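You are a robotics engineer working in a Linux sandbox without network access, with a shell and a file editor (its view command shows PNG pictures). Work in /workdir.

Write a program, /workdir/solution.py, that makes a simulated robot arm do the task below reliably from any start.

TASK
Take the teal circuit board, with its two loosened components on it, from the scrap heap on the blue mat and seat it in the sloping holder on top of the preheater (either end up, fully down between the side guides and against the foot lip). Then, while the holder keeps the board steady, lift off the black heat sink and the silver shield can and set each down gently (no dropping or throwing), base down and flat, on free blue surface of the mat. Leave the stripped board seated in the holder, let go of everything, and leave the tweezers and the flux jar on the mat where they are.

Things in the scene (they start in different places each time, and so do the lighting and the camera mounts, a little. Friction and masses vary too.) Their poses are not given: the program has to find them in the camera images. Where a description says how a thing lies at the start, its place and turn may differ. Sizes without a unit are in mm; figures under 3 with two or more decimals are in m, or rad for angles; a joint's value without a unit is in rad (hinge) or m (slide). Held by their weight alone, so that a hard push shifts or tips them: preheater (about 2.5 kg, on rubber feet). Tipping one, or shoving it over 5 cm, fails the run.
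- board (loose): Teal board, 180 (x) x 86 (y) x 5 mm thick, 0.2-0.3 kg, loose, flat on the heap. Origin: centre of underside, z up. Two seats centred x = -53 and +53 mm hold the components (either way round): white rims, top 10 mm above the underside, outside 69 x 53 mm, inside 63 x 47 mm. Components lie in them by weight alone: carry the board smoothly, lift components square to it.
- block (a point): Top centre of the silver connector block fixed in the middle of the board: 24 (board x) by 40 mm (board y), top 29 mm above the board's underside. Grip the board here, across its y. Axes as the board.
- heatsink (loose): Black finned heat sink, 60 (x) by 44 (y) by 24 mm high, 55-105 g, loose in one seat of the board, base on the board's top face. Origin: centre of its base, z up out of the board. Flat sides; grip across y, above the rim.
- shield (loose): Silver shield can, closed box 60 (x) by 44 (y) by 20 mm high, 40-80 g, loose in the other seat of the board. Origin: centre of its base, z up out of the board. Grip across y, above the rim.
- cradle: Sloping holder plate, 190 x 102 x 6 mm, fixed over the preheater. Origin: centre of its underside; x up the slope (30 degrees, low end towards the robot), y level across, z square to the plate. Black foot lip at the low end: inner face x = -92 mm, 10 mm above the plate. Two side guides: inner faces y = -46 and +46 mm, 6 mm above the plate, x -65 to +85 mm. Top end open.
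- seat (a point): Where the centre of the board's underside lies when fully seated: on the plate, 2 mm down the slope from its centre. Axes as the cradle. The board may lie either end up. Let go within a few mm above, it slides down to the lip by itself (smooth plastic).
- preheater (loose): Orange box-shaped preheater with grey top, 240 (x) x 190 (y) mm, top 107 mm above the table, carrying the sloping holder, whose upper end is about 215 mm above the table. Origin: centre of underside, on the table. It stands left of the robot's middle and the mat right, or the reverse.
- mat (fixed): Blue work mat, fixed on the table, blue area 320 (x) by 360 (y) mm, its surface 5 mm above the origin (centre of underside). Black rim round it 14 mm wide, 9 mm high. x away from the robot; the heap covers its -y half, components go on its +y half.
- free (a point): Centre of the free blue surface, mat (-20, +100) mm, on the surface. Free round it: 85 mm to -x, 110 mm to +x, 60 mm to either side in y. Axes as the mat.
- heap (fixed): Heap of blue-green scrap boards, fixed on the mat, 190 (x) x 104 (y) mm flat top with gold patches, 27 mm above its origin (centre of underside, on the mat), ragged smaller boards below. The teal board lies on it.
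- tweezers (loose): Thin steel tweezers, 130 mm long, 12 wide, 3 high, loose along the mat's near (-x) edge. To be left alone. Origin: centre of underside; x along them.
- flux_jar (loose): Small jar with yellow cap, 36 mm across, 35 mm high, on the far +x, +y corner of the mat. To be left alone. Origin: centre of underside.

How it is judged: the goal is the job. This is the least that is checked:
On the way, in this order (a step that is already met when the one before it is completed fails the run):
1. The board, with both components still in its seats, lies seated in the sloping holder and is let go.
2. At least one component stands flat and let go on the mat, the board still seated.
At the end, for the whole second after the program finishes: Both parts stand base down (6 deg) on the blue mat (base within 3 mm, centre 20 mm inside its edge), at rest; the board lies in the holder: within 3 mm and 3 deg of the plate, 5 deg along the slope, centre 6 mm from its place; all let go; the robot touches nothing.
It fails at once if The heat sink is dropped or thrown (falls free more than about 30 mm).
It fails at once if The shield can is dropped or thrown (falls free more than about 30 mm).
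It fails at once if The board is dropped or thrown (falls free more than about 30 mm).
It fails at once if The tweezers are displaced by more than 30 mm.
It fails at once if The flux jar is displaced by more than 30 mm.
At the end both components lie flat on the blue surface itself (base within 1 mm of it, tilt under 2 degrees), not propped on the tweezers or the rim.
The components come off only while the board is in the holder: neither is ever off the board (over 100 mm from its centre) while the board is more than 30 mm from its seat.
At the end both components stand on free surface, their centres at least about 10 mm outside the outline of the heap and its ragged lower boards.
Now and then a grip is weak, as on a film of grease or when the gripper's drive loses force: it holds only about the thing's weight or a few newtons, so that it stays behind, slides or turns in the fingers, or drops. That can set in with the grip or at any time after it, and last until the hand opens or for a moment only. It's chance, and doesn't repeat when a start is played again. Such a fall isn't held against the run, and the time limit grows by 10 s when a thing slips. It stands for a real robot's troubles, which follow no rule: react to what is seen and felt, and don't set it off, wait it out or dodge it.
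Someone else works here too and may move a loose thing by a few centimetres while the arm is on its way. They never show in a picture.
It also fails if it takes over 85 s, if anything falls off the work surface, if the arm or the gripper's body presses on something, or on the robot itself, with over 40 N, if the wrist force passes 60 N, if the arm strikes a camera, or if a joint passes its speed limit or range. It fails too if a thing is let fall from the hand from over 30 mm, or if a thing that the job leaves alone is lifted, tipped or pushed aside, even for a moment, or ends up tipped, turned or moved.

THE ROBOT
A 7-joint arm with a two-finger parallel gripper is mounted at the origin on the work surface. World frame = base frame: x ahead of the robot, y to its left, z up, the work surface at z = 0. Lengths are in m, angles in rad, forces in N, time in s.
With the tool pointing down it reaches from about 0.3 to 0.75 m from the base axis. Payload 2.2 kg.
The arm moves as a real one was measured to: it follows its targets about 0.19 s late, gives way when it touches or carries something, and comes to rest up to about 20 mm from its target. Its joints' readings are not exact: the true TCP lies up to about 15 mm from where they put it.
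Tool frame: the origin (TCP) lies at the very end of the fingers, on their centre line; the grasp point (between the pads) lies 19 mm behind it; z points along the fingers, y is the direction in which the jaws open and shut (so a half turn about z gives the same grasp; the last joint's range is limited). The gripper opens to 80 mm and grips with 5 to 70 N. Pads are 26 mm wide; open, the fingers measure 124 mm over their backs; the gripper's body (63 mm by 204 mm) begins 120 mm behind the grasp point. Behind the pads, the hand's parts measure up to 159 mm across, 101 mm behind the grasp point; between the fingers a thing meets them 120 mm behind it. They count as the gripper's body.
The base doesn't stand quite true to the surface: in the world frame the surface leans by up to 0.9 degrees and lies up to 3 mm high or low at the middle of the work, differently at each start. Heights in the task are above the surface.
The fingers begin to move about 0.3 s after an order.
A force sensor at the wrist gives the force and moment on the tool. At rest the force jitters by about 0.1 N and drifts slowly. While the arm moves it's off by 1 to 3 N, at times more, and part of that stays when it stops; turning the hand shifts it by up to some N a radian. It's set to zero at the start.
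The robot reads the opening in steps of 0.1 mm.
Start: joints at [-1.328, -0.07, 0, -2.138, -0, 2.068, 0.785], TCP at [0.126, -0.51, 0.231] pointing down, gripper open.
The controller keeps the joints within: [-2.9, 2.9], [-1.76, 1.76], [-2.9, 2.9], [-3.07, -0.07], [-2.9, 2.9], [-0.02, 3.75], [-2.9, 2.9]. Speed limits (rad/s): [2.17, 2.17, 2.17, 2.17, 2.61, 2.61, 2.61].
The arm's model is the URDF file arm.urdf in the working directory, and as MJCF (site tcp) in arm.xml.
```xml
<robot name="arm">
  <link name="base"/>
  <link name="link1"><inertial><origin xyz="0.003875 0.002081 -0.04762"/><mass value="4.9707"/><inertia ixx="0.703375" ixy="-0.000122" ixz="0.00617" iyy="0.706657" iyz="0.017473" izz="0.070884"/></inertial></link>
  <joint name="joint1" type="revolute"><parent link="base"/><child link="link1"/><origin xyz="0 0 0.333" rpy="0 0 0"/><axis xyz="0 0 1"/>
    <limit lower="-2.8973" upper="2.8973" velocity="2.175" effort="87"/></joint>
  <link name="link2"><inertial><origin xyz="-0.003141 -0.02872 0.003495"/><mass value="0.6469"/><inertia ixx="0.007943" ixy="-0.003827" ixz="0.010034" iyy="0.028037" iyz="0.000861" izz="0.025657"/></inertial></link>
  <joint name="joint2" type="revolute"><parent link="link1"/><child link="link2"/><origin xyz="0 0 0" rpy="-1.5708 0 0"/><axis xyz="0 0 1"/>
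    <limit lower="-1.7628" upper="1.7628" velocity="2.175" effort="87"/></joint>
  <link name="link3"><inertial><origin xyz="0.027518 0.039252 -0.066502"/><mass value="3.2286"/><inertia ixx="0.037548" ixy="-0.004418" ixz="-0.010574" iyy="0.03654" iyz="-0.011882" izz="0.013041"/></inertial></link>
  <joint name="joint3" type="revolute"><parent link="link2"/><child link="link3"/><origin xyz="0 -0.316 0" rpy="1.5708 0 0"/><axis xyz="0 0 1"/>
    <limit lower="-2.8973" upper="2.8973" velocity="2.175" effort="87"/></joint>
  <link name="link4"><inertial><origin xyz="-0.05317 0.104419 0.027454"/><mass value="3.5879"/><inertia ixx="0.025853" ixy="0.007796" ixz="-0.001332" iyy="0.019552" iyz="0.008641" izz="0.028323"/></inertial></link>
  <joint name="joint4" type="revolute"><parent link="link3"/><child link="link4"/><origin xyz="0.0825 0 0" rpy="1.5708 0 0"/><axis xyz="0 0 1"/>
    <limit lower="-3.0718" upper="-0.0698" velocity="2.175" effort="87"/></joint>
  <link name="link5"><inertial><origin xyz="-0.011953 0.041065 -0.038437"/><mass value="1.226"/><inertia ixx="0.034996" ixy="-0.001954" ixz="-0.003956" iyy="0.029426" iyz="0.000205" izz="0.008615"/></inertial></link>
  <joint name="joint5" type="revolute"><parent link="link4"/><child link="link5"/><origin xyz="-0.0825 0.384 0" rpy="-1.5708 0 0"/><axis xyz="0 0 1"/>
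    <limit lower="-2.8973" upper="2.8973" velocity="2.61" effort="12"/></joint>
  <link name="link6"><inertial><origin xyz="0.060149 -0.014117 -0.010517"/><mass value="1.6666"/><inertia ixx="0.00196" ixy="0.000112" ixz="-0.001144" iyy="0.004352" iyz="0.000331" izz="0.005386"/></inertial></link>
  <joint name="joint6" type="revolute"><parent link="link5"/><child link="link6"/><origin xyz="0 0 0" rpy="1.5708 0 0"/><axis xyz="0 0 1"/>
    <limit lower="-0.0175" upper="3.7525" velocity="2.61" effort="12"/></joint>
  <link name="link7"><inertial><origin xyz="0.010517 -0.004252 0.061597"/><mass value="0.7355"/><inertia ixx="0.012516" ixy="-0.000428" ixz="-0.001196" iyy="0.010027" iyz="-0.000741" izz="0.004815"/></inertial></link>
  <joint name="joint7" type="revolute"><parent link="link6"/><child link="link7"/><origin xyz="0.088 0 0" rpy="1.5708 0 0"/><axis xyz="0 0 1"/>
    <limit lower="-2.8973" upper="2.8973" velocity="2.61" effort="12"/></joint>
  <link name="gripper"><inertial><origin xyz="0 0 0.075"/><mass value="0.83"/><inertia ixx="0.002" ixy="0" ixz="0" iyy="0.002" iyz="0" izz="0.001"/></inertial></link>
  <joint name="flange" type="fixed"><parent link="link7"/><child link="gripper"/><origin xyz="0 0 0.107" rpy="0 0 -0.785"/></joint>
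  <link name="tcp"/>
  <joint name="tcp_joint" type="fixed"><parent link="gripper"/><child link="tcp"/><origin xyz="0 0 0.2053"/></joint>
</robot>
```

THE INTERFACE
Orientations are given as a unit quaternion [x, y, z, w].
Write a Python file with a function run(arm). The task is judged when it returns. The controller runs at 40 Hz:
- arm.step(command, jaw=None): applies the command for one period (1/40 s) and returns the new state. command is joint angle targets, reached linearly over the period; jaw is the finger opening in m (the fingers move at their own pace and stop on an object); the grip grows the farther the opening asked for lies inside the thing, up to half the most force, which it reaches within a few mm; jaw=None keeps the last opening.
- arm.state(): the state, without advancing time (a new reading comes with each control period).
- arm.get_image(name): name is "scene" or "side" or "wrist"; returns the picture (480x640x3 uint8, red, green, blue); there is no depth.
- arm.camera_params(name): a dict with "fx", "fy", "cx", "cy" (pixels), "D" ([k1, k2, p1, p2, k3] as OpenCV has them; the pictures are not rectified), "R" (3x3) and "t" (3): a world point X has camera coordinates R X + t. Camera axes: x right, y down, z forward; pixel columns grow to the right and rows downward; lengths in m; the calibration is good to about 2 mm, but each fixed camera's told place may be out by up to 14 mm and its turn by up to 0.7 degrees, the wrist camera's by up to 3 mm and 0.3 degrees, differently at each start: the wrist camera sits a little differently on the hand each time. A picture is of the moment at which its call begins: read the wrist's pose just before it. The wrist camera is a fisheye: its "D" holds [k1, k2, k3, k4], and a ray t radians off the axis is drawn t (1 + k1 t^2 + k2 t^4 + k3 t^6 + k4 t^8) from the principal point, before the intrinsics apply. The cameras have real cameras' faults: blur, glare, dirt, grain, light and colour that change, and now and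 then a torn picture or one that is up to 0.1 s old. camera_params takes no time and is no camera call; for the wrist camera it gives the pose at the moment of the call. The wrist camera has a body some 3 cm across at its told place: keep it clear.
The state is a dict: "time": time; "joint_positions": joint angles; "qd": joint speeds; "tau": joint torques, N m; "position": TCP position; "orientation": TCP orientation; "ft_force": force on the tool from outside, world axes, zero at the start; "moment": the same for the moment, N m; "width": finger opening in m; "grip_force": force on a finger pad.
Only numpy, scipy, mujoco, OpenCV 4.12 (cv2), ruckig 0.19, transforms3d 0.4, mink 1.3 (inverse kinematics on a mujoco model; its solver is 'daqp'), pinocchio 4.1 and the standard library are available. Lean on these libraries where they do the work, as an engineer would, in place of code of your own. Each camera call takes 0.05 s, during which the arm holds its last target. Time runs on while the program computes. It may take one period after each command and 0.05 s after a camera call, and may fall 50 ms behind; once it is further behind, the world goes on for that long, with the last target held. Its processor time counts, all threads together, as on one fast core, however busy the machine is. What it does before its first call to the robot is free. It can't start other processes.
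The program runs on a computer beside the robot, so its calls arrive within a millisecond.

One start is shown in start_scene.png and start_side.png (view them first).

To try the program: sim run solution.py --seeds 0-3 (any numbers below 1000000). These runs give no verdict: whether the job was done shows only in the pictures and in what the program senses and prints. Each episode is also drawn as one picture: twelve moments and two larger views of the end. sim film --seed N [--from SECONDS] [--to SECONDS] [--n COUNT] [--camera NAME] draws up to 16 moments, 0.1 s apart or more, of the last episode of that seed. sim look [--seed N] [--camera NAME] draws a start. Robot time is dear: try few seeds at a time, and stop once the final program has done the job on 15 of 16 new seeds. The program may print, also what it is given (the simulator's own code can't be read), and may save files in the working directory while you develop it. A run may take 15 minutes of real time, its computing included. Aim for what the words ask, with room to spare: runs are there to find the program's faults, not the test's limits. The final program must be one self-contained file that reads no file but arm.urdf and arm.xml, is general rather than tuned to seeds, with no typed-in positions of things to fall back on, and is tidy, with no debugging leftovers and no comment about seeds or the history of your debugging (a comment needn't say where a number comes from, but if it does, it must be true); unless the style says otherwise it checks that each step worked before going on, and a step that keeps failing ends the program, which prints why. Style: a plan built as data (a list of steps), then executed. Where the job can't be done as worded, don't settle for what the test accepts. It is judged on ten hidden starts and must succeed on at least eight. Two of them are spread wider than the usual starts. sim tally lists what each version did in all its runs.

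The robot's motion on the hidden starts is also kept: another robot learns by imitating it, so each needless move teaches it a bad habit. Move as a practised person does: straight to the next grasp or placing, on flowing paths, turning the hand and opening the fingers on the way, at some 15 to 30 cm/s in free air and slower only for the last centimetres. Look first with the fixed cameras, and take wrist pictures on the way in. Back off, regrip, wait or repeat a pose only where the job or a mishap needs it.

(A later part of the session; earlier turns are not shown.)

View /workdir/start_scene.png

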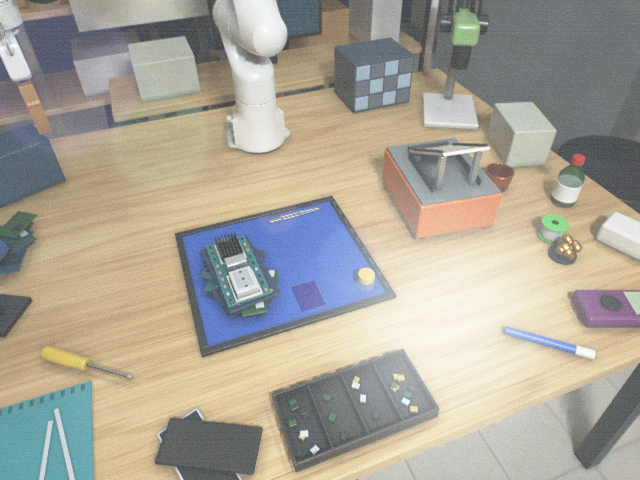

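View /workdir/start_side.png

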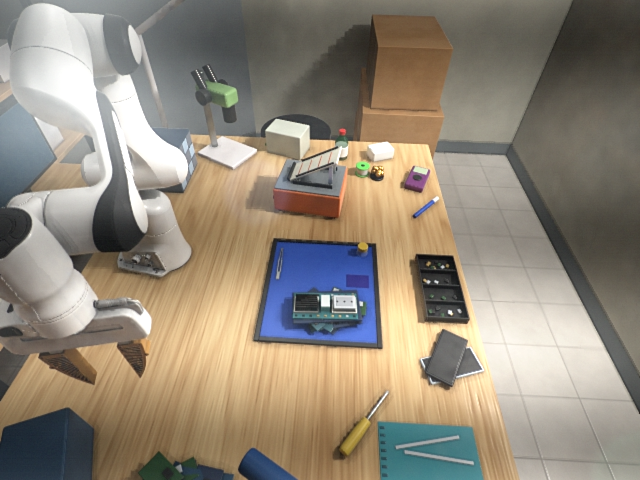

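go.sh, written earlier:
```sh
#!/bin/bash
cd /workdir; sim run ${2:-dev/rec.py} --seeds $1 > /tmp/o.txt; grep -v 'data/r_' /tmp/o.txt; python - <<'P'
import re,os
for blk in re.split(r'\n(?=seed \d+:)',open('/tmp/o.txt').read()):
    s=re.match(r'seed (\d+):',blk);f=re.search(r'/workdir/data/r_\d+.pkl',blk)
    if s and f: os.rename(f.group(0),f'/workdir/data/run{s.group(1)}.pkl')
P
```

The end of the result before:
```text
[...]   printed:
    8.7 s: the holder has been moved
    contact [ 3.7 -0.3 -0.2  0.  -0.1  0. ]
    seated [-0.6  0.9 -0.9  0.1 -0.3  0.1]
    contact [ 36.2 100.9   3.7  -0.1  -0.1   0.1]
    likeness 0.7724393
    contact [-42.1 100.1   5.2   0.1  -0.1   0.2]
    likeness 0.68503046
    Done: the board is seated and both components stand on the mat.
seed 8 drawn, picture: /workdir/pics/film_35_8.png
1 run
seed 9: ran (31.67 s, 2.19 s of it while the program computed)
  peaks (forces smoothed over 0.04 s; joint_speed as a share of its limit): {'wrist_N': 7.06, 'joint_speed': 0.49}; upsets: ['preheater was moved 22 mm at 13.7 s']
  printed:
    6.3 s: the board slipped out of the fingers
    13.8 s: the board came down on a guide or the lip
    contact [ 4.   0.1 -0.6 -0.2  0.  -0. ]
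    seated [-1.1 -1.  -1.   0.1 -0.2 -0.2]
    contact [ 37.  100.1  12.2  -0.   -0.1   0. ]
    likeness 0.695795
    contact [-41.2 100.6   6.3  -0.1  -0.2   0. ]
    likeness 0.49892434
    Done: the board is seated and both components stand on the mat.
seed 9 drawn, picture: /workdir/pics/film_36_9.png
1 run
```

```bash
cd /workdir; export OMP_NUM_THREADS=1; python dev/log.py 7 0 9 24 | grep -v '=='; python dev/log.py 9 3 12.9 14.6;  python dev/log.py 9 0 17 31 | grep -v '=='; sed -i "s/>30 and not s.g/>30 and not s.g and jaw<.05/" dev/inj.py; sim film --seed 9 --from 5.6 --to 9.5 --n 12
```

```text
9.07    #22 holder [ 589.4 -153.8  174.6    8.5   -0.6    0.2] sh 0.67 v 0.03
9.68    #23 board [ 590.1 -154.2  172.8    9.   -30.9   -0.2] sh 0.70 v 0.01
9.68    #23 holder [ 589.3 -154.3  174.6    9.4   -0.6    0.2] sh 0.53 v 0.01
9.95    #24 board [ 589.4 -154.4  173.8    9.   -30.8   -0.4] sh 0.68 v 0.04
10.22    #25 board [ 589.3 -153.5  172.1    9.   -30.9   -0.3] sh 0.51 v 0.11
10.50    #26 board [ 588.7 -153.   172.5    9.   -30.8   -0.4] sh 0.69 v 0.08
11.22    #27 board [ 588.9 -152.7  172.8    9.   -30.9   -0.4] sh 0.67 v 0.00
11.50    #28 board [ 588.9 -152.8  173.     9.   -30.9   -0.4] sh 0.71 v 0.03
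12.47    #29 mat [437.1 278.7   3.7  -1.6  -0.3   0.1] sh 1.00 v 0.25
12.75    #30 mat [437.9 278.7   6.9  -1.6  -0.7   0.2] sh 1.00 v 0.27
13.03    #31 mat [439.6 280.4   7.8  -1.6  -0.9   0.3] sh 1.00 v 0.23
13.30    #32 mat [441.4 281.3   8.9  -1.7  -1.    0.3] sh 0.94 v 0.28
13.57    #33 mat [445.5 278.    1.4  -1.7  -0.9   0.4] sh 0.67 v 0.26
16.80    #35 board [ 597.1 -151.1  178.4    8.6  -31.2   -0.2] sh 0.74 v 0.27
17.07    #36 board [ 594.6 -151.   178.9    8.6  -31.3   -0.2] sh 0.58 v 0.29
17.35    #37 board [ 591.  -152.2  180.6    8.6  -31.3   -0.2] sh 0.39 v 0.28
17.62    #38 board [ 590.1 -154.   176.3    8.2  -31.4   -0. ] sh 0.34 v 0.27
17.90    #39 board [ 589.5 -156.1  173.6    8.7  -31.3   -0.3] sh 0.77 v 0.11
18.18    #40 board [ 589.6 -155.9  173.5    8.8  -31.2   -0.4] sh 0.76 v 0.09
18.93    #41 board [ 589.5 -155.8  173.5    8.9  -31.2   -0.5] sh 0.76 v 0.00
19.20    #42 board [ 589.6 -155.9  173.8    8.9  -31.1   -0.5] sh 0.76 v 0.02
20.12    #43 mat [437.  275.8   2.1  -1.8  -1.    0.3] sh 1.00 v 0.26
20.40    #44 mat [438.2 276.7   5.7  -1.8  -1.2   0.3] sh 0.98 v 0.29
20.68    #45 mat [439.5 279.    8.   -1.6  -1.2   0.4] sh 0.97 v 0.28
20.95    #46 mat [441.  281.7   9.3  -1.7  -1.2   0.4] sh 0.93 v 0.28
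21.23    #47 mat [442.6 283.8   9.8  -1.7  -1.2   0.6] sh 0.90 v 0.29
21.50    #48 mat [444.5 285.6   9.8  -1.6  -1.1   0.6] sh 0.83 v 0.28
12.92    #27 holder [ 566.6 -209.8  174.1   10.3    0.    -0.6] sh 0.75 v 0.17
12.92    #27 board* [ -1.   -1.8 -12.2  -0.    0.1   0. ] sh 0.61 v 0.15
12.97 [ 532.6 -202.4  226.2   11.3  -30.4   -0.5] v15 lag[ 0.2 -3.6 -0.8] e10 F[-1.7 -0.7 -3.9] w37.7 g35 
13.04 [ 533.2 -208.4  219.4   11.3  -30.3   -0.6] v10 lag[ 1.2 -2.6 -0.2] e11 F[-2.1  0.5 -4.5] w37.7 g35 
13.09 == until
13.09 == line
13.12 [ 536.7 -210.8  214.5   11.1  -30.3   -0.5] v8 lag[ 1.9 -1.5 -0.2] e11 F[-2.4 -0.  -4.1] w37.7 g35 
13.19    #28 holder [ 566.4 -209.7  172.4   10.3    0.    -0.7] sh 0.98 v 0.08
13.19    #28 board* [ -1.1  -1.8 -12.2   0.    0.1   0. ] sh 0.82 v 0.08
13.24 [ 546.  -211.   209.5   10.8  -30.3   -0.5] v9 lag[ 1.9 -0.  -0.8] e10 F[-1.  -0.1 -3.6] w37.7 g35 
13.32 [ 551.5 -210.5  207.2   10.8  -30.3   -0.6] v8 lag[ 1.5  0.6 -1.4] e9 F[-1.1 -0.1 -3.4] w37.7 g35 
13.34 == touch
13.39 [ 556.5 -208.6  205.2   10.7  -30.3   -0.6] v7 lag[ 0.5 -0.3 -2.1] e8 F[-1.1  0.7 -3.8] w37.7 g35 
13.47    #29 holder [ 564.1 -209.6  172.8   10.9    0.    -0.7] sh 0.72 v 0.06
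13.52 [ 560.9 -206.1  201.8   10.8  -30.2   -0.6] v3 lag[-1.  -2.5 -1.7] e4 F[-0.2  1.6 -3.7] w37.7 g35 
13.59 [ 561.3 -205.8  199.8   10.8  -30.1   -0.6] v3 lag[-1.1 -2.9 -0.7] e3 F[-0.7  1.5 -4.2] w37.7 g35 X
13.67 [ 560.9 -205.9  197.9   10.7  -30.    -0.6] v3 lag[-0.7 -2.8  0.4] e4 F[-1.   1.1 -3.8] w37.7 g35 X
13.74    #30 holder [ 564.3 -209.5  173.5   10.9    0.    -0.7] sh 0.59 v 0.03
13.77 == hold
13.77 == recover
13.77 == hold
13.77 == until
13.79 [ 561.4 -206.3  196.2   10.7  -30.1   -0.5] v2 lag[-0.  -2.5  0.1] e5 F[-3.9  1.1  0.1] w37.7 g35 
13.87 [ 561.9 -207.   196.5   10.7  -30.2   -0.6] v1 lag[-0.7 -1.9 -0.4] e17 F[-3.9  2.3  0.9] w37.7 g35 
13.94 [ 561.7 -207.7  196.8   10.7  -30.2   -0.6] v1 lag[-0.7 -1.2 -0.6] e11 F[-1.2  1.  -4. ] w37.7 g35 
14.02 [ 561.3 -208.6  197.1   10.7  -30.2   -0.8] v2 lag[-0.7 -0.4 -0.5] e8 F[-1.4  1.1 -3.7] w37.7 g35 
14.09 [ 560.5 -210.   198.2   10.8  -30.    -1.1] v3 lag[-0.8  0.8  0.2] e4 F[-1.2  1.3 -4.1] w37.7 g35 
14.17 == travel
14.17 [ 558.8 -210.8  200.7   10.8  -29.8   -1.2] v5 lag[-1.1  1.6  1.1] e8 F[-1.   0.7 -4.8] w37.7 g35 
14.24    #31 holder [ 559.8 -231.5  173.6   11.     0.    -0.8] sh 0.75 v 0.06
14.24    #31 board* [ -0.9  -1.7 -12.2   0.1   0.1   0. ] sh 0.63 v 0.08
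14.29 [ 554.4 -210.8  208.1   10.7  -29.7   -1.1] v8 lag[-1.7  1.1  2.4] e11 F[-1.4  1.  -4.4] w37.7 g35 
14.37 [ 551.1 -211.   213.5   10.7  -29.8   -1. ] v9 lag[-2.1  0.6  2.5] e12 F[ 0.2  1.5 -3.6] w37.7 g35 
14.44 [ 545.9 -212.1  217.6   10.8  -29.8   -1. ] v9 lag[-1.9  0.6  2.3] e10 F[ 0.2  1.8 -2.7] w37.7 g35 
14.52 == until
14.52 == line
14.52    #32 holder [ 560.1 -231.3  173.8   10.8    0.    -0.8] sh 0.80 v 0.10
14.52    #32 board* [ -1.   -1.7 -12.2   0.    0.1   0. ] sh 0.67 v 0.11
14.57 [ 533.8 -216.6  219.7   11.   -29.9   -1. ] v11 lag[-0.9  1.2  0.7] e4 F[-0.1  1.4 -3.4] w37.7 g35 
17.07    #40 board [ 559.1 -232.   172.5   11.5  -30.    -1.4] sh 0.64 v 0.11
17.97    #41 board [ 559.4 -232.7  171.9   11.4  -30.2   -1.3] sh 0.65 v 0.00
18.24    #42 board [ 559.5 -232.7  171.9   11.4  -30.2   -1.4] sh 0.64 v 0.02
18.97    #43 mat [574.5 175.8  -5.2   4.9   0.   -0.1] sh 0.85 v 0.28
19.24    #44 mat [575.9 176.8  -3.1   4.9  -0.    0.1] sh 0.85 v 0.26
19.52    #45 mat [577.1 179.   -1.4   4.9  -0.   -0. ] sh 0.80 v 0.28
19.79    #46 mat [577.6 177.7   3.5   4.8  -0.1  -0. ] sh 0.82 v 0.26
20.07    #47 mat [579.6 180.6   3.4   4.6  -0.1  -0.1] sh 0.74 v 0.29
20.34    #48 mat [584.  174.9  -5.4   4.6  -0.2   0. ] sh 0.79 v 0.26
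23.59    #50 board [ 564.6 -227.8  176.9   11.6  -30.3   -1.6] sh 0.38 v 0.27
23.87    #51 board [ 562.7 -229.5  176.2   11.2  -30.2   -1.2] sh 0.47 v 0.29
24.14    #52 board [ 560.7 -230.   174.9   11.5  -30.1   -1.4] sh 0.37 v 0.28
24.42    #53 board [ 559.3 -231.2  172.5   11.1  -30.1   -1.3] sh 0.66 v 0.20
24.69    #54 board [ 558.8 -230.6  171.6   11.4  -29.9   -1.5] sh 0.74 v 0.12
25.44    #55 board [ 558.4 -230.   172.1   11.5  -29.8   -1.6] sh 0.72 v 0.00
25.72    #56 board [ 558.3 -230.1  172.4   11.5  -29.8   -1.6] sh 0.71 v 0.02
26.57    #57 mat [574.3 178.7  -2.3   4.9  -0.1  -0.3] sh 0.91 v 0.27
26.84    #58 mat [576.5 181.9  -1.5   4.9  -0.1  -0.4] sh 0.81 v 0.29
27.12    #59 mat [576.3 182.3   3.1   4.7  -0.2  -0.8] sh 0.78 v 0.29
27.39    #60 mat [578.  182.6   4.5   4.8  -0.2  -0.5] sh 0.93 v 0.28
27.67    #61 mat [580.  184.2   4.3   4.7  -0.3  -0.4] sh 0.91 v 0.28
27.94    #62 mat [581.  185.3   4.5   4.5  -0.2  -0.5] sh 0.91 v 0.27
picture: /workdir/pics/part_0_9.png
```

View /workdir/pics/part_0_9.png

```bash
cd /workdir; export OMP_NUM_THREADS=1; python dev/ov.py "7:32,33,48 9:47,48,62" x
```

View /workdir/pics/o.png

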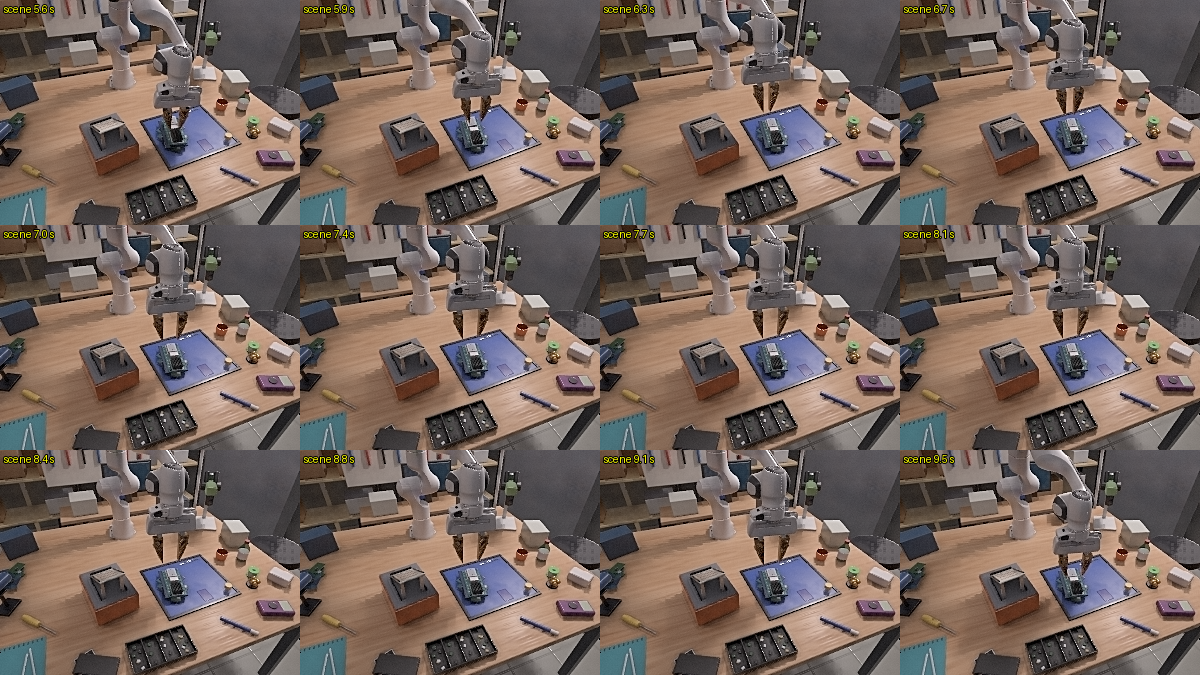

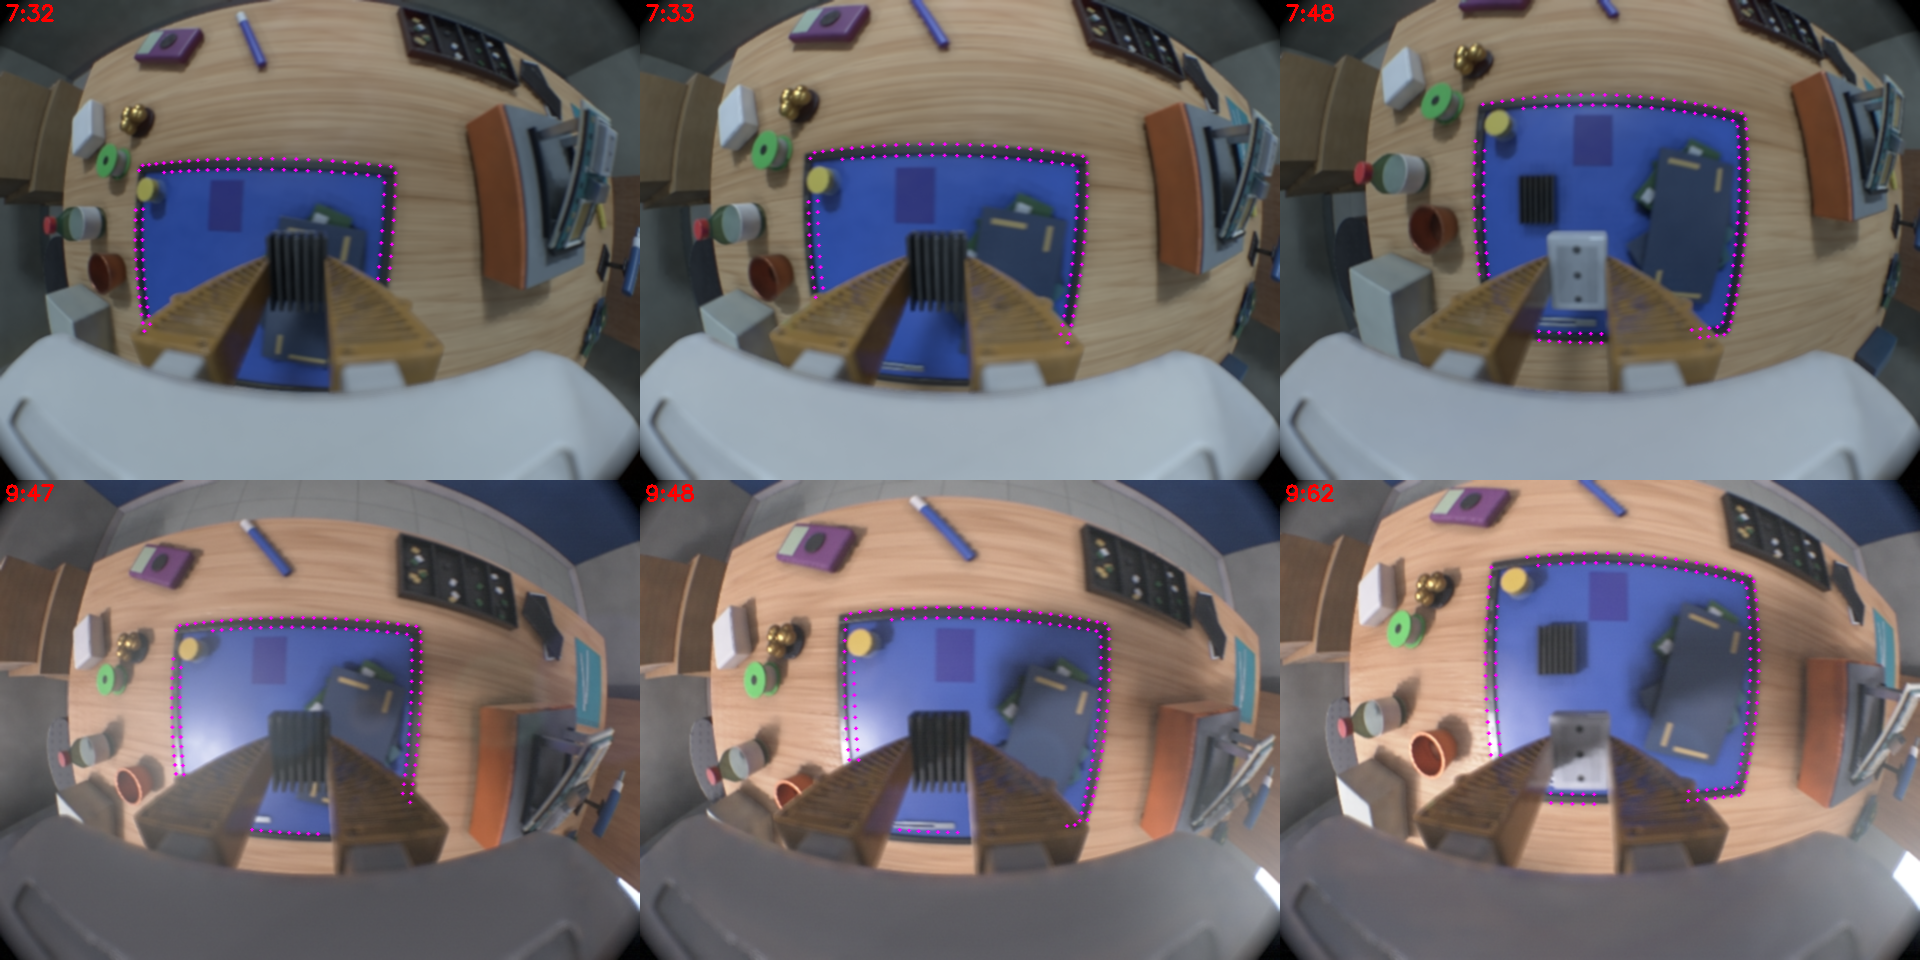

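```bash
cd /workdir && wc -l solution.py && sed -n 1,480p solution.py
```

```bash
cd /workdir && sed -n 480,1000p solution.py
```

```bash
cd /workdir && cat dev/go.sh dev/rec.py dev/inj.py dev/log.py dev/ed.py; sim tally
```

```text
1124 solution.py
"""Seats a circuit board in a sloping holder and sets its two components down on the mat.

The fixed cameras give a first map of the bench. On the way in, the wrist camera fits box models
of the things to its pictures and the hand's path follows the result. Every set-down ends by touch.
The job itself is the list PLAN at the end of this file.
"""
import itertools
from collections import deque, namedtuple

import cv2
import mink
import mujoco
import numpy as np
from scipy.spatial.transform import Rotation

cv2.setNumThreads(1)
MM = 1e-3
DEG = np.pi / 180
UNITS = np.array([MM] * 3 + [DEG] * 3)
SIZE = np.array([1, 1, 1, .22, .22, .22])       # weighs turns against shifts, m/rad

# ---------------------------------------------------------------- poses
# A pose is a 4x4 matrix, or six numbers: x, y, z, yaw, pitch, roll.


def matrix(six):
    six = np.asarray(six, float)
    T = np.zeros(six.shape[:-1] + (4, 4))
    T[..., :3, :3] = Rotation.from_euler('ZYX', six[..., 3:]).as_matrix()
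    T[..., :3, 3] = six[..., :3]
    T[..., 3, 3] = 1
    return T


def numbers(T):
    return np.r_[T[:3, 3], Rotation.from_matrix(T[:3, :3]).as_euler('ZYX')]


def shift(x=0., y=0., z=0., yaw=0., pitch=0., roll=0.):
    """Pose from millimetres and degrees."""
    return matrix([x * MM, y * MM, z * MM, yaw * DEG, pitch * DEG, roll * DEG])


def twisted(twist):
    """Pose from shifts along, and turns about, x, y and z."""
    return matrix(twist[..., [0, 1, 2, 5, 4, 3]])


def apply(T, points):
    return points @ T[:3, :3].T + T[:3, 3]


inv = np.linalg.inv
FLIP = shift(roll=180)      # hand frame: the tool frame with z pointing up the fingers

# ---------------------------------------------------------------- the things, as boxes (mm)
WOOD, BLUE, BLACK = (215, 175, 130), (75, 105, 215), (55, 55, 58)
TEAL, WHITE, SILVER = (55, 125, 125), (230, 230, 228), (205, 203, 208)
SLATE, ORANGE, GREY = (80, 90, 125), (225, 105, 55), (145, 148, 155)
CREAM, RED, SHADOW = (240, 238, 225), (220, 120, 100), (90, 92, 96)
GOLD, LIT_ORANGE, UNKNOWN = (215, 185, 115), (220, 145, 100), (np.nan,) * 3

SLOPE = shift(pitch=-30)    # the seat in the holder's frame, which is level and lies at the seat
SEAT_HEIGHT = 165.6
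BOX = shift(-9.3, 0, -SEAT_HEIGHT)   # the preheater's origin in the holder's frame
CRADLE = SLOPE @ shift(2, 0, -6)


def box(x, y, z, colour, frame=np.eye(4), edges=True):
    span = np.sort(np.array([x, y, z], float)) * MM
    centre = np.eye(4)
    centre[:3, 3] = span.mean(1)
    return frame @ centre, (span[:, 1] - span[:, 0]) / 2, colour, edges


def pm(half, centre=0):
    return centre - half, centre + half


def frame_of(x, y, width, z, colour, centre=0):
    """Four bars round an opening of half sizes x, y."""
    return [bar for s in (-1, 1) for bar in (
        box(pm(x + width, centre), (s * y, s * (y + width)), z, colour),
        box((centre + s * x, centre + s * (x + width)), pm(y), z, colour))]


def finger(s):
    return [box(pm(14), (-s, s * 10), (-1, 35), UNKNOWN, edges=False),
            box(pm(15), (-s, s * 18), (35, 70), UNKNOWN, edges=False),
            box(pm(16), (-s, s * 28), (70, 139), UNKNOWN, edges=False)]


CHIPS = {35.5: (BLACK, GOLD, GOLD, BLACK, BLACK, WHITE, BLACK, BLACK, GOLD),
         -35.5: (BLACK, BLACK, BLACK, GOLD, GOLD, GOLD, GOLD, WHITE, BLACK)}
SHAPES = {
    'table': [box(pm(1500), pm(1500), (-30, -15), WOOD, edges=False)],
    'mat': [box(pm(160), pm(180), (0, 5), BLUE),
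            *frame_of(160, 180, 14, (0, 9), BLACK),
            box(pm(18, 135), pm(18, 155), (5, 40), UNKNOWN, edges=False)],     # flux jar
    'heap': [box(pm(95), pm(52), (-27, -1), SLATE, edges=False)],
    'holder': [box(pm(120), pm(95), (6, 104.7), ORANGE, BOX, edges=False),
               box(pm(120), pm(95), (104.7, 105), LIT_ORANGE, BOX, edges=False),
               box(pm(115.4), pm(90.4), (105, 107), GREY, BOX),
               box((-40, 85), pm(54), (107, 108), SHADOW, BOX, edges=False),
               box(pm(95), pm(51), (0, 6), CREAM, CRADLE),
               box((-99, -92), pm(51), (6, 16), BLACK, CRADLE),
               *[box((-65, 85), (s * 46, s * 51), (6, 12), BLACK, CRADLE) for s in (-1, 1)],
               *[box(pm(1.4, x), pm(35), (6, 6.2), RED, CRADLE) for x in (-60, -20, 20, 60)]],
    'board': [box(pm(90), pm(43), (0, 5), TEAL),
              box(pm(12), pm(20), (5, 28.6), TEAL, edges=False),      # the block's sides mirror the board
              box(pm(12), pm(20), (28.6, 29), SILVER),
              *frame_of(31.5, 23.5, 3, (5, 10), WHITE, -53),
              *frame_of(31.5, 23.5, 3, (5, 10), WHITE, 53),
              *[box(pm(28, x), pm(20), (5, 5.2), GOLD) for x in (-53, 53)],
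              *[box(pm(3.5, x), pm(2.5, y), (5.4, 6), colour)
                for y, row in CHIPS.items() for x, colour in zip(range(-80, 81, 20), row)]],
    'heatsink': [box(pm(30), pm(22), (0, 24), BLACK)],
    'shield': [box(pm(30), pm(22), (0, 20), SILVER),
               *[box(pm(2, x), pm(2), (20, 20.2), BLACK) for x in (-20, 0, 20)]],
    'left': finger(1),
    'right': finger(-1),
    'palm': [box(pm(26), pm(102), (139, 175), UNKNOWN, edges=False)],
}


SUPPORTS, HAND_PARTS = ('table', 'mat', 'heap', 'holder'), ('left', 'right', 'palm')


def edge_samples(boxes, spacing):
    """Points along the boxes' edges, the edges' directions and the box each belongs to."""
    points, along, owner = [], [], []
    for index, (T, half, _, edges) in enumerate(boxes):
        for axis, a, b in itertools.product(range(3), (-1, 1), (-1, 1)) if edges else ():
            u, v = (axis + 1) % 3, (axis + 2) % 3
            flat = half[2] < 0.5 * MM
            count = int(np.ceil(2 * half[axis] / spacing)) if half[axis] > (1.5 if flat else 6) * MM else 0
            p = np.zeros((count, 3))
            p[:, axis] = ((np.arange(count) + .5) / max(count, 1) * 2 - 1) * half[axis]
            p[:, u], p[:, v] = a * half[u], b * half[v]
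            if flat:
                p = p[p[:, 2] > 0]
            points += list(apply(T, p))
            along += [T[:3, axis]] * len(p)
            owner += [index] * len(p)
    return np.array(points), np.array(along), np.array(owner)


# ---------------------------------------------------------------- vision
class Picture:
    """A camera's picture, with the camera's pose and the hand's state at that moment."""

    def __init__(self, image, params, fisheye, hand, width, earlier=()):
        self.image = cv2.GaussianBlur(image, (0, 0), 0.7).astype(np.float32)
        self.params, self.fisheye, self.hand, self.width = params, fisheye, hand, width
        self.earlier = earlier      # the hand's poses just before, as a picture may be a little old
        self.R, self.t = np.asarray(params['R']), np.asarray(params['t'])
        self.eye = -self.R.T @ self.t
        self.blurred = {1: self.image}
        self.focal = params['fx']

    def project(self, points):
        p = self.params
        x, y, z = (self.R @ points.reshape(-1, 3).T + self.t[:, None]).astype(np.float32)
        k = [float(v) for v in p['D']]
        if self.fisheye:
            r = np.sqrt(x * x + y * y) + 1e-9
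            a = np.arctan2(r, z)
            a2 = a * a
            s = a * (1 + a2 * (k[0] + a2 * (k[1] + a2 * (k[2] + a2 * k[3])))) / r
            u, v = x * s, y * s
        else:
            x, y = x / z, y / z
            r2 = x * x + y * y
            s = 1 + r2 * (k[0] + r2 * (k[1] + r2 * k[4]))
            u = x * s + 2 * k[2] * x * y + k[3] * (r2 + 2 * x * x)
            v = y * s + 2 * k[3] * x * y + k[2] * (r2 + 2 * y * y)
        pixels = np.stack([u * float(p['fx']) + float(p['cx']), v * float(p['fy']) + float(p['cy'])], -1)
        return pixels.reshape(points.shape[:-1] + (2,))

    def shows(self, pixels):
        inside = np.all((pixels > 6) & (pixels < (634, 474)), -1)
        return inside & (np.linalg.norm(pixels - (320, 240), axis=-1) < 335) if self.fisheye else inside

    def sample(self, pixels, blur=1):
        if blur not in self.blurred:
            self.blurred[blur] = cv2.blur(self.image, (blur, blur))
        return cv2.remap(self.blurred[blur], pixels.astype(np.float32), None, cv2.INTER_LINEAR,
                         borderMode=cv2.BORDER_REPLICATE)


class Vision:
    """Finds things by comparing a picture with a ray-cast model of the scene."""

    # Brightness and two colour differences; colour counts more, as it changes less with the light.
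    CHANNELS = np.array([[.33, .33, .33], [.7, 0, -.7], [-.5, 1, -.5]], np.float32)

    def __init__(self):
        spec = mujoco.MjSpec()
        self.first, colours = {}, []
        for name, boxes in SHAPES.items():
            body = spec.worldbody.add_body(name=name, mocap=True)
            self.first[name] = len(colours)
            layer = 0 if name in SUPPORTS else 2 if name in HAND_PARTS else 1
            for T, half, colour, _ in boxes:
                body.add_geom(type=mujoco.mjtGeom.mjGEOM_BOX, size=half, pos=T[:3, 3], group=layer,
                              quat=Rotation.from_matrix(T[:3, :3]).as_quat(scalar_first=True))
                colours.append(colour)
        self.model = spec.compile()
        self.data = mujoco.MjData(self.model)
        self.colours = np.array(colours + [UNKNOWN])
        self.edges = {name: edge_samples(SHAPES[name], spacing * MM) for name, spacing in
                      dict(mat=16, holder=9, board=7, heatsink=4, shield=4).items()}

    def arrange(self, picture, poses):
        poses = dict(poses, table=np.eye(4), palm=picture.hand,
                     left=picture.hand @ shift(y=picture.width / 2 / MM),
                     right=picture.hand @ shift(y=-picture.width / 2 / MM))
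        for index, name in enumerate(SHAPES):
            T = poses[name] if name in poses else shift(z=-5000)
            self.data.mocap_pos[index] = T[:3, 3]
            mujoco.mju_mat2Quat(self.data.mocap_quat[index], T[:3, :3].ravel())
        mujoco.mj_kinematics(self.model, self.data)

    def cast(self, picture, points):
        """What the camera sees in the direction of each point: box, point hit and colour."""
        rays = points - picture.eye
        rays /= np.linalg.norm(rays, axis=1, keepdims=True)
        geom, distance, facing = np.full(len(rays), -1, np.int32), np.zeros(len(rays)), np.zeros(len(rays))
        # Supports come last, so that one thought a little too high does not hide what lies on it.
        for group in np.array([[0, 1, 1, 0, 0, 0], [1, 0, 0, 0, 0, 0]], np.uint8):
            rest = geom < 0
            n = int(rest.sum())
            hit, reach, normal = np.zeros(n, np.int32), np.zeros(n), np.zeros(3 * n)
            if n:
                mujoco.mj_multiRay(self.model, self.data, picture.eye, rays[rest].ravel(), group, True, -1,
                                   hit, reach, normal, n, 10.)
            geom[rest], distance[rest], facing[rest] = hit, reach, normal[2::3]
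        shade = 0.65 + 0.35 * np.clip(facing / 0.85, 0, 1)
        return geom, picture.eye + rays * distance[:, None], self.colours[geom] * shade[:, None]

    def ground(self, picture, poses, x, y):
        """The modelled surface at (x, y), as a pose whose z is square to it."""
        self.arrange(picture, poses)
        normal, geom = np.zeros(3), np.zeros(1, np.int32)
        top, not_hand = np.array([x, y, 0.3]), np.array([1, 1, 0, 0, 0, 0], np.uint8)
        drop = mujoco.mj_ray(self.model, self.data, top, np.array([0, 0, -1.]), not_hand, True, -1, geom, normal)
        T = np.eye(4)
        T[:3, :3] = Rotation.align_vectors(normal, (0, 0, 1))[0].as_matrix()
        T[:3, 3] = x, y, max(top[2] - drop, poses['mat'][2, 3])
        return T

    def correlate(self, picture, poses, name, steps, blur, count=18):
        """Tries each step (in the thing's frame); returns how well the colours then agree."""
        self.arrange(picture, poses)
        T = poses[name]
        outline = apply(T, self.edges[name][0]) - picture.eye
        axis = outline.mean(0) / np.linalg.norm(outline.mean(0))
        across = np.cross(axis, T[:3, 0])
        across /= np.linalg.norm(across)
        basis = np.array([np.cross(across, axis), across])
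        flat = outline @ basis.T / (outline @ axis)[:, None]
        margin = max(0.08 * np.ptp(flat, axis=0).max(), 8 / picture.focal)
        low, high = flat.min(0) - margin, flat.max(0) + margin
        k = np.arange(count ** 2)
        spread = np.c_[(k + .5) / len(k), k * 0.6180339887 % 1]
        geom, points, colours = self.cast(picture, picture.eye + axis + (low + spread * (high - low)) @ basis)
        known = np.isfinite(colours[:, 0]) & picture.shows(picture.project(points))
        if name in SUPPORTS:       # what is carried over them does not move with them
            known &= geom < self.first['board']
        if known.sum() < 0.2 * len(k):
            return np.zeros(len(steps))
        expected = colours[known] @ self.CHANNELS.T
        expected = (expected - expected.mean(0)).astype(np.float32).ravel()
        trials = T @ steps
        local = np.c_[apply(inv(T), points[known]), np.ones(known.sum())]
        seen = picture.sample(picture.project(local @ trials[:, :3].transpose(0, 2, 1)), blur)
        seen = cv2.transform(seen, self.CHANNELS)
        seen = (seen - cv2.reduce(seen, 1, cv2.REDUCE_AVG)).reshape(len(trials), -1)
        return seen @ expected / (np.sqrt(np.einsum('ij,ij->i', seen, seen) * (expected @ expected)) + 1)

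    def scan(self, pictures, poses, name, steps, blur, count=18):
        """The best of the poses reached by `steps`, and its mean correlation in the pictures."""
        score = np.mean([self.correlate(p, poses, name, steps, blur, count) for p in pictures], 0)
        return (poses[name] @ steps[score.argmax()], score.max()) if score.max() > 0 else (poses[name], 0.)

    def visible_edges(self, picture, poses, name):
        """The thing's edge samples that should show in the picture."""
        self.arrange(picture, poses)
        local, along, owner = self.edges[name]
        points, along = apply(poses[name], local), along @ poses[name][:3, :3].T
        rays = points - picture.eye
        distance = np.linalg.norm(rays, axis=1)
        side = np.cross(along, rays)
        side *= (distance / picture.focal / np.linalg.norm(side, axis=1))[:, None]
        middle = len(ACROSS) // 2
        beside = points + side * ACROSS[middle - 1:middle + 1, None, None]
        geom, hits, _ = self.cast(picture, beside.reshape(-1, 3))
        nearer = distance - np.linalg.norm(hits - picture.eye, axis=1).reshape(2, -1)
        pixels = picture.project(points)
        keep = ((geom.reshape(2, -1) == owner + self.first[name]).any(0)
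                & (nearer.max(0) < 0.02 * distance) & picture.shows(pixels))
        if not keep.any():
            return Edges(*[()] * len(Edges._fields))
        local, points, along, side, pixels = (a[keep] for a in (local, points, along, side, pixels))
        tangent = picture.project(points + along * MM) - pixels
        normal = tangent[:, ::-1] * (1, -1) / (np.linalg.norm(tangent, axis=1, keepdims=True) + 1e-9)
        normal *= np.sign(np.sum(normal * (picture.project(points + side) - pixels), 1))[:, None]
        _, _, colours = self.cast(picture, (points + side * ACROSS[:, None, None]).reshape(-1, 3))
        colours = (colours @ self.CHANNELS.T).reshape(len(ACROSS), -1, 3)
        rises = np.diff(colours, axis=0)
        strength = np.linalg.norm(rises[middle - 1], axis=1)
        direction = rises[middle - 1] / (strength[:, None] + 1e-9)
        # Blur lets neighbouring edges shift and weaken each other: predict where each one peaks.
        slope = BLURRED @ np.einsum('knc,nc->kn', rises, direction)
        lean = LEANS[np.nan_to_num(slope).argmax(0)]
        keep = (strength > 35) & (slope.max(0) > 30) & (np.abs(lean) < 1.1)
        contrast = slope.max(0) / (colours[..., 0].mean(0) + DIM)
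        return Edges(*(a[keep] for a in (local, normal, direction, contrast, lean)))

    def measure(self, picture, T, edges, reach):
        """How the edges move across the picture with the pose, and how well each fits at each offset."""
        nudged = T @ NUDGES
        pixels = picture.project(edges.point @ nudged[:, :3, :3].transpose(0, 2, 1) + nudged[:, None, :3, 3])
        J = np.einsum('knc,nc->nk', pixels[1:] - pixels[0], edges.normal) / NUDGE
        offsets = np.arange(-reach - 2, reach + 3) + edges.lean[:, None]
        profile = picture.sample(pixels[0][:, None] + edges.normal[:, None] * offsets[..., None])
        profile = cv2.transform(profile, self.CHANNELS)
        rise = profile[:, 2:] - profile[:, :-2]
        slope = np.einsum('nkc,nc->nk', rise, edges.direction.astype(np.float32))
        before, here, after = slope[:, :-2], slope[:, 1:-1], slope[:, 2:]
        place = np.arange(-reach, reach + 1) + 0.5 * (after - before) / np.maximum(2 * here - before - after, 1e-3)
        likeness = here ** 2 / (np.einsum('nkc,nkc->nk', rise, rise)[:, 1:-1] + 1)
        light = (profile[:, 4:, 0] + profile[:, :-4, 0]) / 2 + DIM
        merit = np.minimum(here / light / (0.3 * edges.contrast[:, None]), 1) * likeness
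        return J, place, np.where((here >= before) & (here > after) & (here > 2.5), merit, 0)

    def vote(self, picture, poses, name, searches, reach=56):
        """Lets the edges vote on the thing's pose, over one set of twists after another."""
        edges = self.visible_edges(picture, poses, name)
        if len(edges.point) < 25:
            return poses[name]
        J, _, merit = self.measure(picture, poses[name], edges, reach)
        merit = cv2.filter2D(merit.astype(np.float32) ** 2, -1, np.array([[.25, .75, 1, .75, .25]]))
        rows = np.broadcast_to(np.arange(len(J), dtype=np.float32)[:, None], (len(J), 1))
        twist = np.zeros(6)
        for steps in searches:
            trials = twist + steps
            columns = (J @ trials.T + reach).astype(np.float32)
            votes = cv2.remap(merit, columns, np.repeat(rows, len(trials), 1), cv2.INTER_NEAREST).mean(0)
            twist = trials[np.argmax(votes - 0.25 * np.linalg.norm(trials * SIZE, axis=1))]
        return poses[name] @ twisted(twist)

    def fit(self, picture, poses, name, prior, sigma, reaches=(5, 4, 3, 2)):
        """Pulls the model's edges onto the picture's; returns the pose and the share that match.

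        The pose is held towards `prior`, by standard deviations `sigma` (shifts, turns)."""
        T, share = poses[name], 0.
        stiffness = 1 / np.r_[sigma, 0.3] ** 2
        for turn, reach in enumerate(reaches):
            if turn % 2 == 0:
                edges = self.visible_edges(picture, {**poses, name: T}, name)
                if len(edges.point) < 25:
                    return T, 0.
            J, place, merit = self.measure(picture, T, edges, reach)
            J = np.c_[J, -edges.direction[:, 0]]     # bright areas bleed into dark ones
            away = inv(prior) @ T
            away = np.r_[away[:3, 3], Rotation.from_matrix(away[:3, :3]).as_rotvec(), 0]
            step, rows = np.zeros(7), np.arange(len(J))
            for scale in (reach / 2, reach / 3, max(reach / 4, 0.7)):
                weight = merit / (1 + ((place - (J @ step)[:, None]) / scale) ** 2) ** 2
                best = weight.argmax(1)
                weight, found = weight[rows, best], place[rows, best]
                A = J.T * weight
                step = np.linalg.solve(A @ J + np.diag(stiffness), A @ found - stiffness * away)
            matched = (merit[rows, best] > 0.25) & (np.abs(found - J @ step) < 1.2)
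            crosswise = np.abs(J[:, 0]) > np.abs(J[:, 1])
            share = min((np.sum(matched & kind) + 12 * matched.mean()) / (np.sum(kind) + 12)
                        for kind in (crosswise, ~crosswise))
            T = T @ twisted(step[:6])
        return T, share * min(1, len(J) / 50)


Edges = namedtuple('Edges', 'point normal direction contrast lean')
DIM = 25    # brightness added before taking a contrast, against grain in the dark
ACROSS = np.arange(-4.5, 5) * 0.75      # pixels across an edge at which the model is sampled
LEANS = np.linspace(-1.2, 1.2, 25)
BLURRED = np.exp(-(LEANS[:, None] - (ACROSS[1:] + ACROSS[:-1]) / 2) ** 2 / (2 * 1.3 ** 2))
NUDGE = np.array([.5 * MM] * 3 + [.005] * 3)
NUDGES = twisted(np.r_[np.zeros((1, 6)), np.diag(NUDGE)])


def twists(x=(0, 1), y=(0, 1), z=(0, 1), roll=(0, 1), pitch=(0, 1), yaw=(0, 1)):
    """All combinations of small moves; each axis is (reach, step) in millimetres or degrees."""
    axes = [step * np.arange(-(reach // step), reach // step + 1) for reach, step in (x, y, z, roll, pitch, yaw)]
    return np.array(list(itertools.product(*axes))) * UNITS


def grid(**axes):
    return twisted(twists(**axes))


# ---------------------------------------------------------------- motion
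PERIOD = 1 / 40
FAST, CARRY, NEAR, CREEP = 0.28, 0.22, 0.09, 0.03       # speeds, m/s


class Hand:
    """Moves the hand. A leading point runs along the path; smoothed, it is the arm's reference.

    The arm acts as a damped spring with dry friction, so the joint targets are the reference
    plus the stretch of that spring needed to follow it."""

    JOINT_SPRING = np.diag([37., 30, 50, 25, 35, 25, 10])
    TOOL_SPRING = np.diag([400.] * 3 + [15.] * 3)
    JOINT_DAMPER = np.diag([5, 6.5, 6, 5.5, 3, 2.3, 1.2])
    TOOL_DAMPER = np.diag([37.] * 3 + [2.] * 3)
    FRICTION = np.array([.85, .75, .9, .85, .78, .63, .5])
    DELAY = 3       # periods before the arm responds
    WINDOW = np.hanning(22)[1:-1] / np.hanning(22).sum()

    def __init__(self):
        self.model = mujoco.MjModel.from_xml_path('arm.xml')
        self.data = mujoco.MjData(self.model)
        self.ik = mink.Configuration(self.model)
        self.tool_task = mink.FrameTask('tcp', 'site', 1., 0.3)
        self.posture_task = mink.PostureTask(self.model, 0.002, gain=0.01)
        self.posture_task.set_target(np.array([0, 0, 0, -2.1, 0, 2.2, 0.785]))
        self.limits = [mink.ConfigurationLimit(self.model, min_distance_from_limits=0.06),
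                       mink.VelocityLimit(self.model, {f'joint{i + 1}': 1.5 for i in range(7)})]

    def connect(self, arm):
        self.arm, self.state = arm, arm.state()
        self.jaw = 0.08
        self.load = 0.          # weight carried, N
        self.trim = np.array([-.3, -1.2, .3, .95, -.1, 0, 0])       # torque the model misses; refined on the way
        self.free = True        # touching nothing fixed, so errors may be corrected
        self.travelled = self.speed = 0.
        self.forces = deque([np.zeros(3)], maxlen=40)
        self.poses = deque(maxlen=5)
        self.hold(self.state['joint_positions'])

    @property
    def time(self):
        return self.state['time']

    @property
    def pose(self):
        T = np.eye(4)
        T[:3, :3] = Rotation.from_quat(self.state['orientation']).as_matrix()
        T[:3, 3] = self.state['position']
        return T @ FLIP

    def hold(self, joints):
        """Stops the reference at these joint angles."""
        self.ik.update(np.array(joints))
        self.lead = numbers(self.ik.get_transform_frame_to_world('tcp', 'site').as_matrix() @ FLIP)
        self.trail = deque([self.lead] * len(self.WINDOW), maxlen=len(self.WINDOW))
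        self.path = deque([self.ik.q] * 8, maxlen=8)
        self.clock = self.arm.state()['time']

    def stop(self):
        """Stops on the spot if slow enough for that, else runs out smoothly."""
        if self.speed > 0.15:
            for _ in self.WINDOW:
                self.advance()
        self.hold(self.path[-1 - self.DELAY])

    def advance(self, lead=None):
        """Moves the reference on by a period, and commands the arm unless time has run ahead."""
        self.lead = self.lead if lead is None else lead
        self.trail.append(self.lead)
        target = matrix(self.WINDOW @ np.array(self.trail)) @ FLIP
        self.tool_task.set_target(mink.SE3.from_matrix(target))
        for _ in range(2):
            self.ik.integrate_inplace(mink.solve_ik(self.ik, [self.tool_task, self.posture_task], PERIOD / 2,
                                                    'daqp', damping=1e-6, limits=self.limits), PERIOD / 2)
        self.path.append(self.ik.q)
        now = self.arm.state()['time']
        self.clock = max(self.clock + PERIOD, now - 2 * PERIOD)
        if self.clock > now + PERIOD / 2:
```

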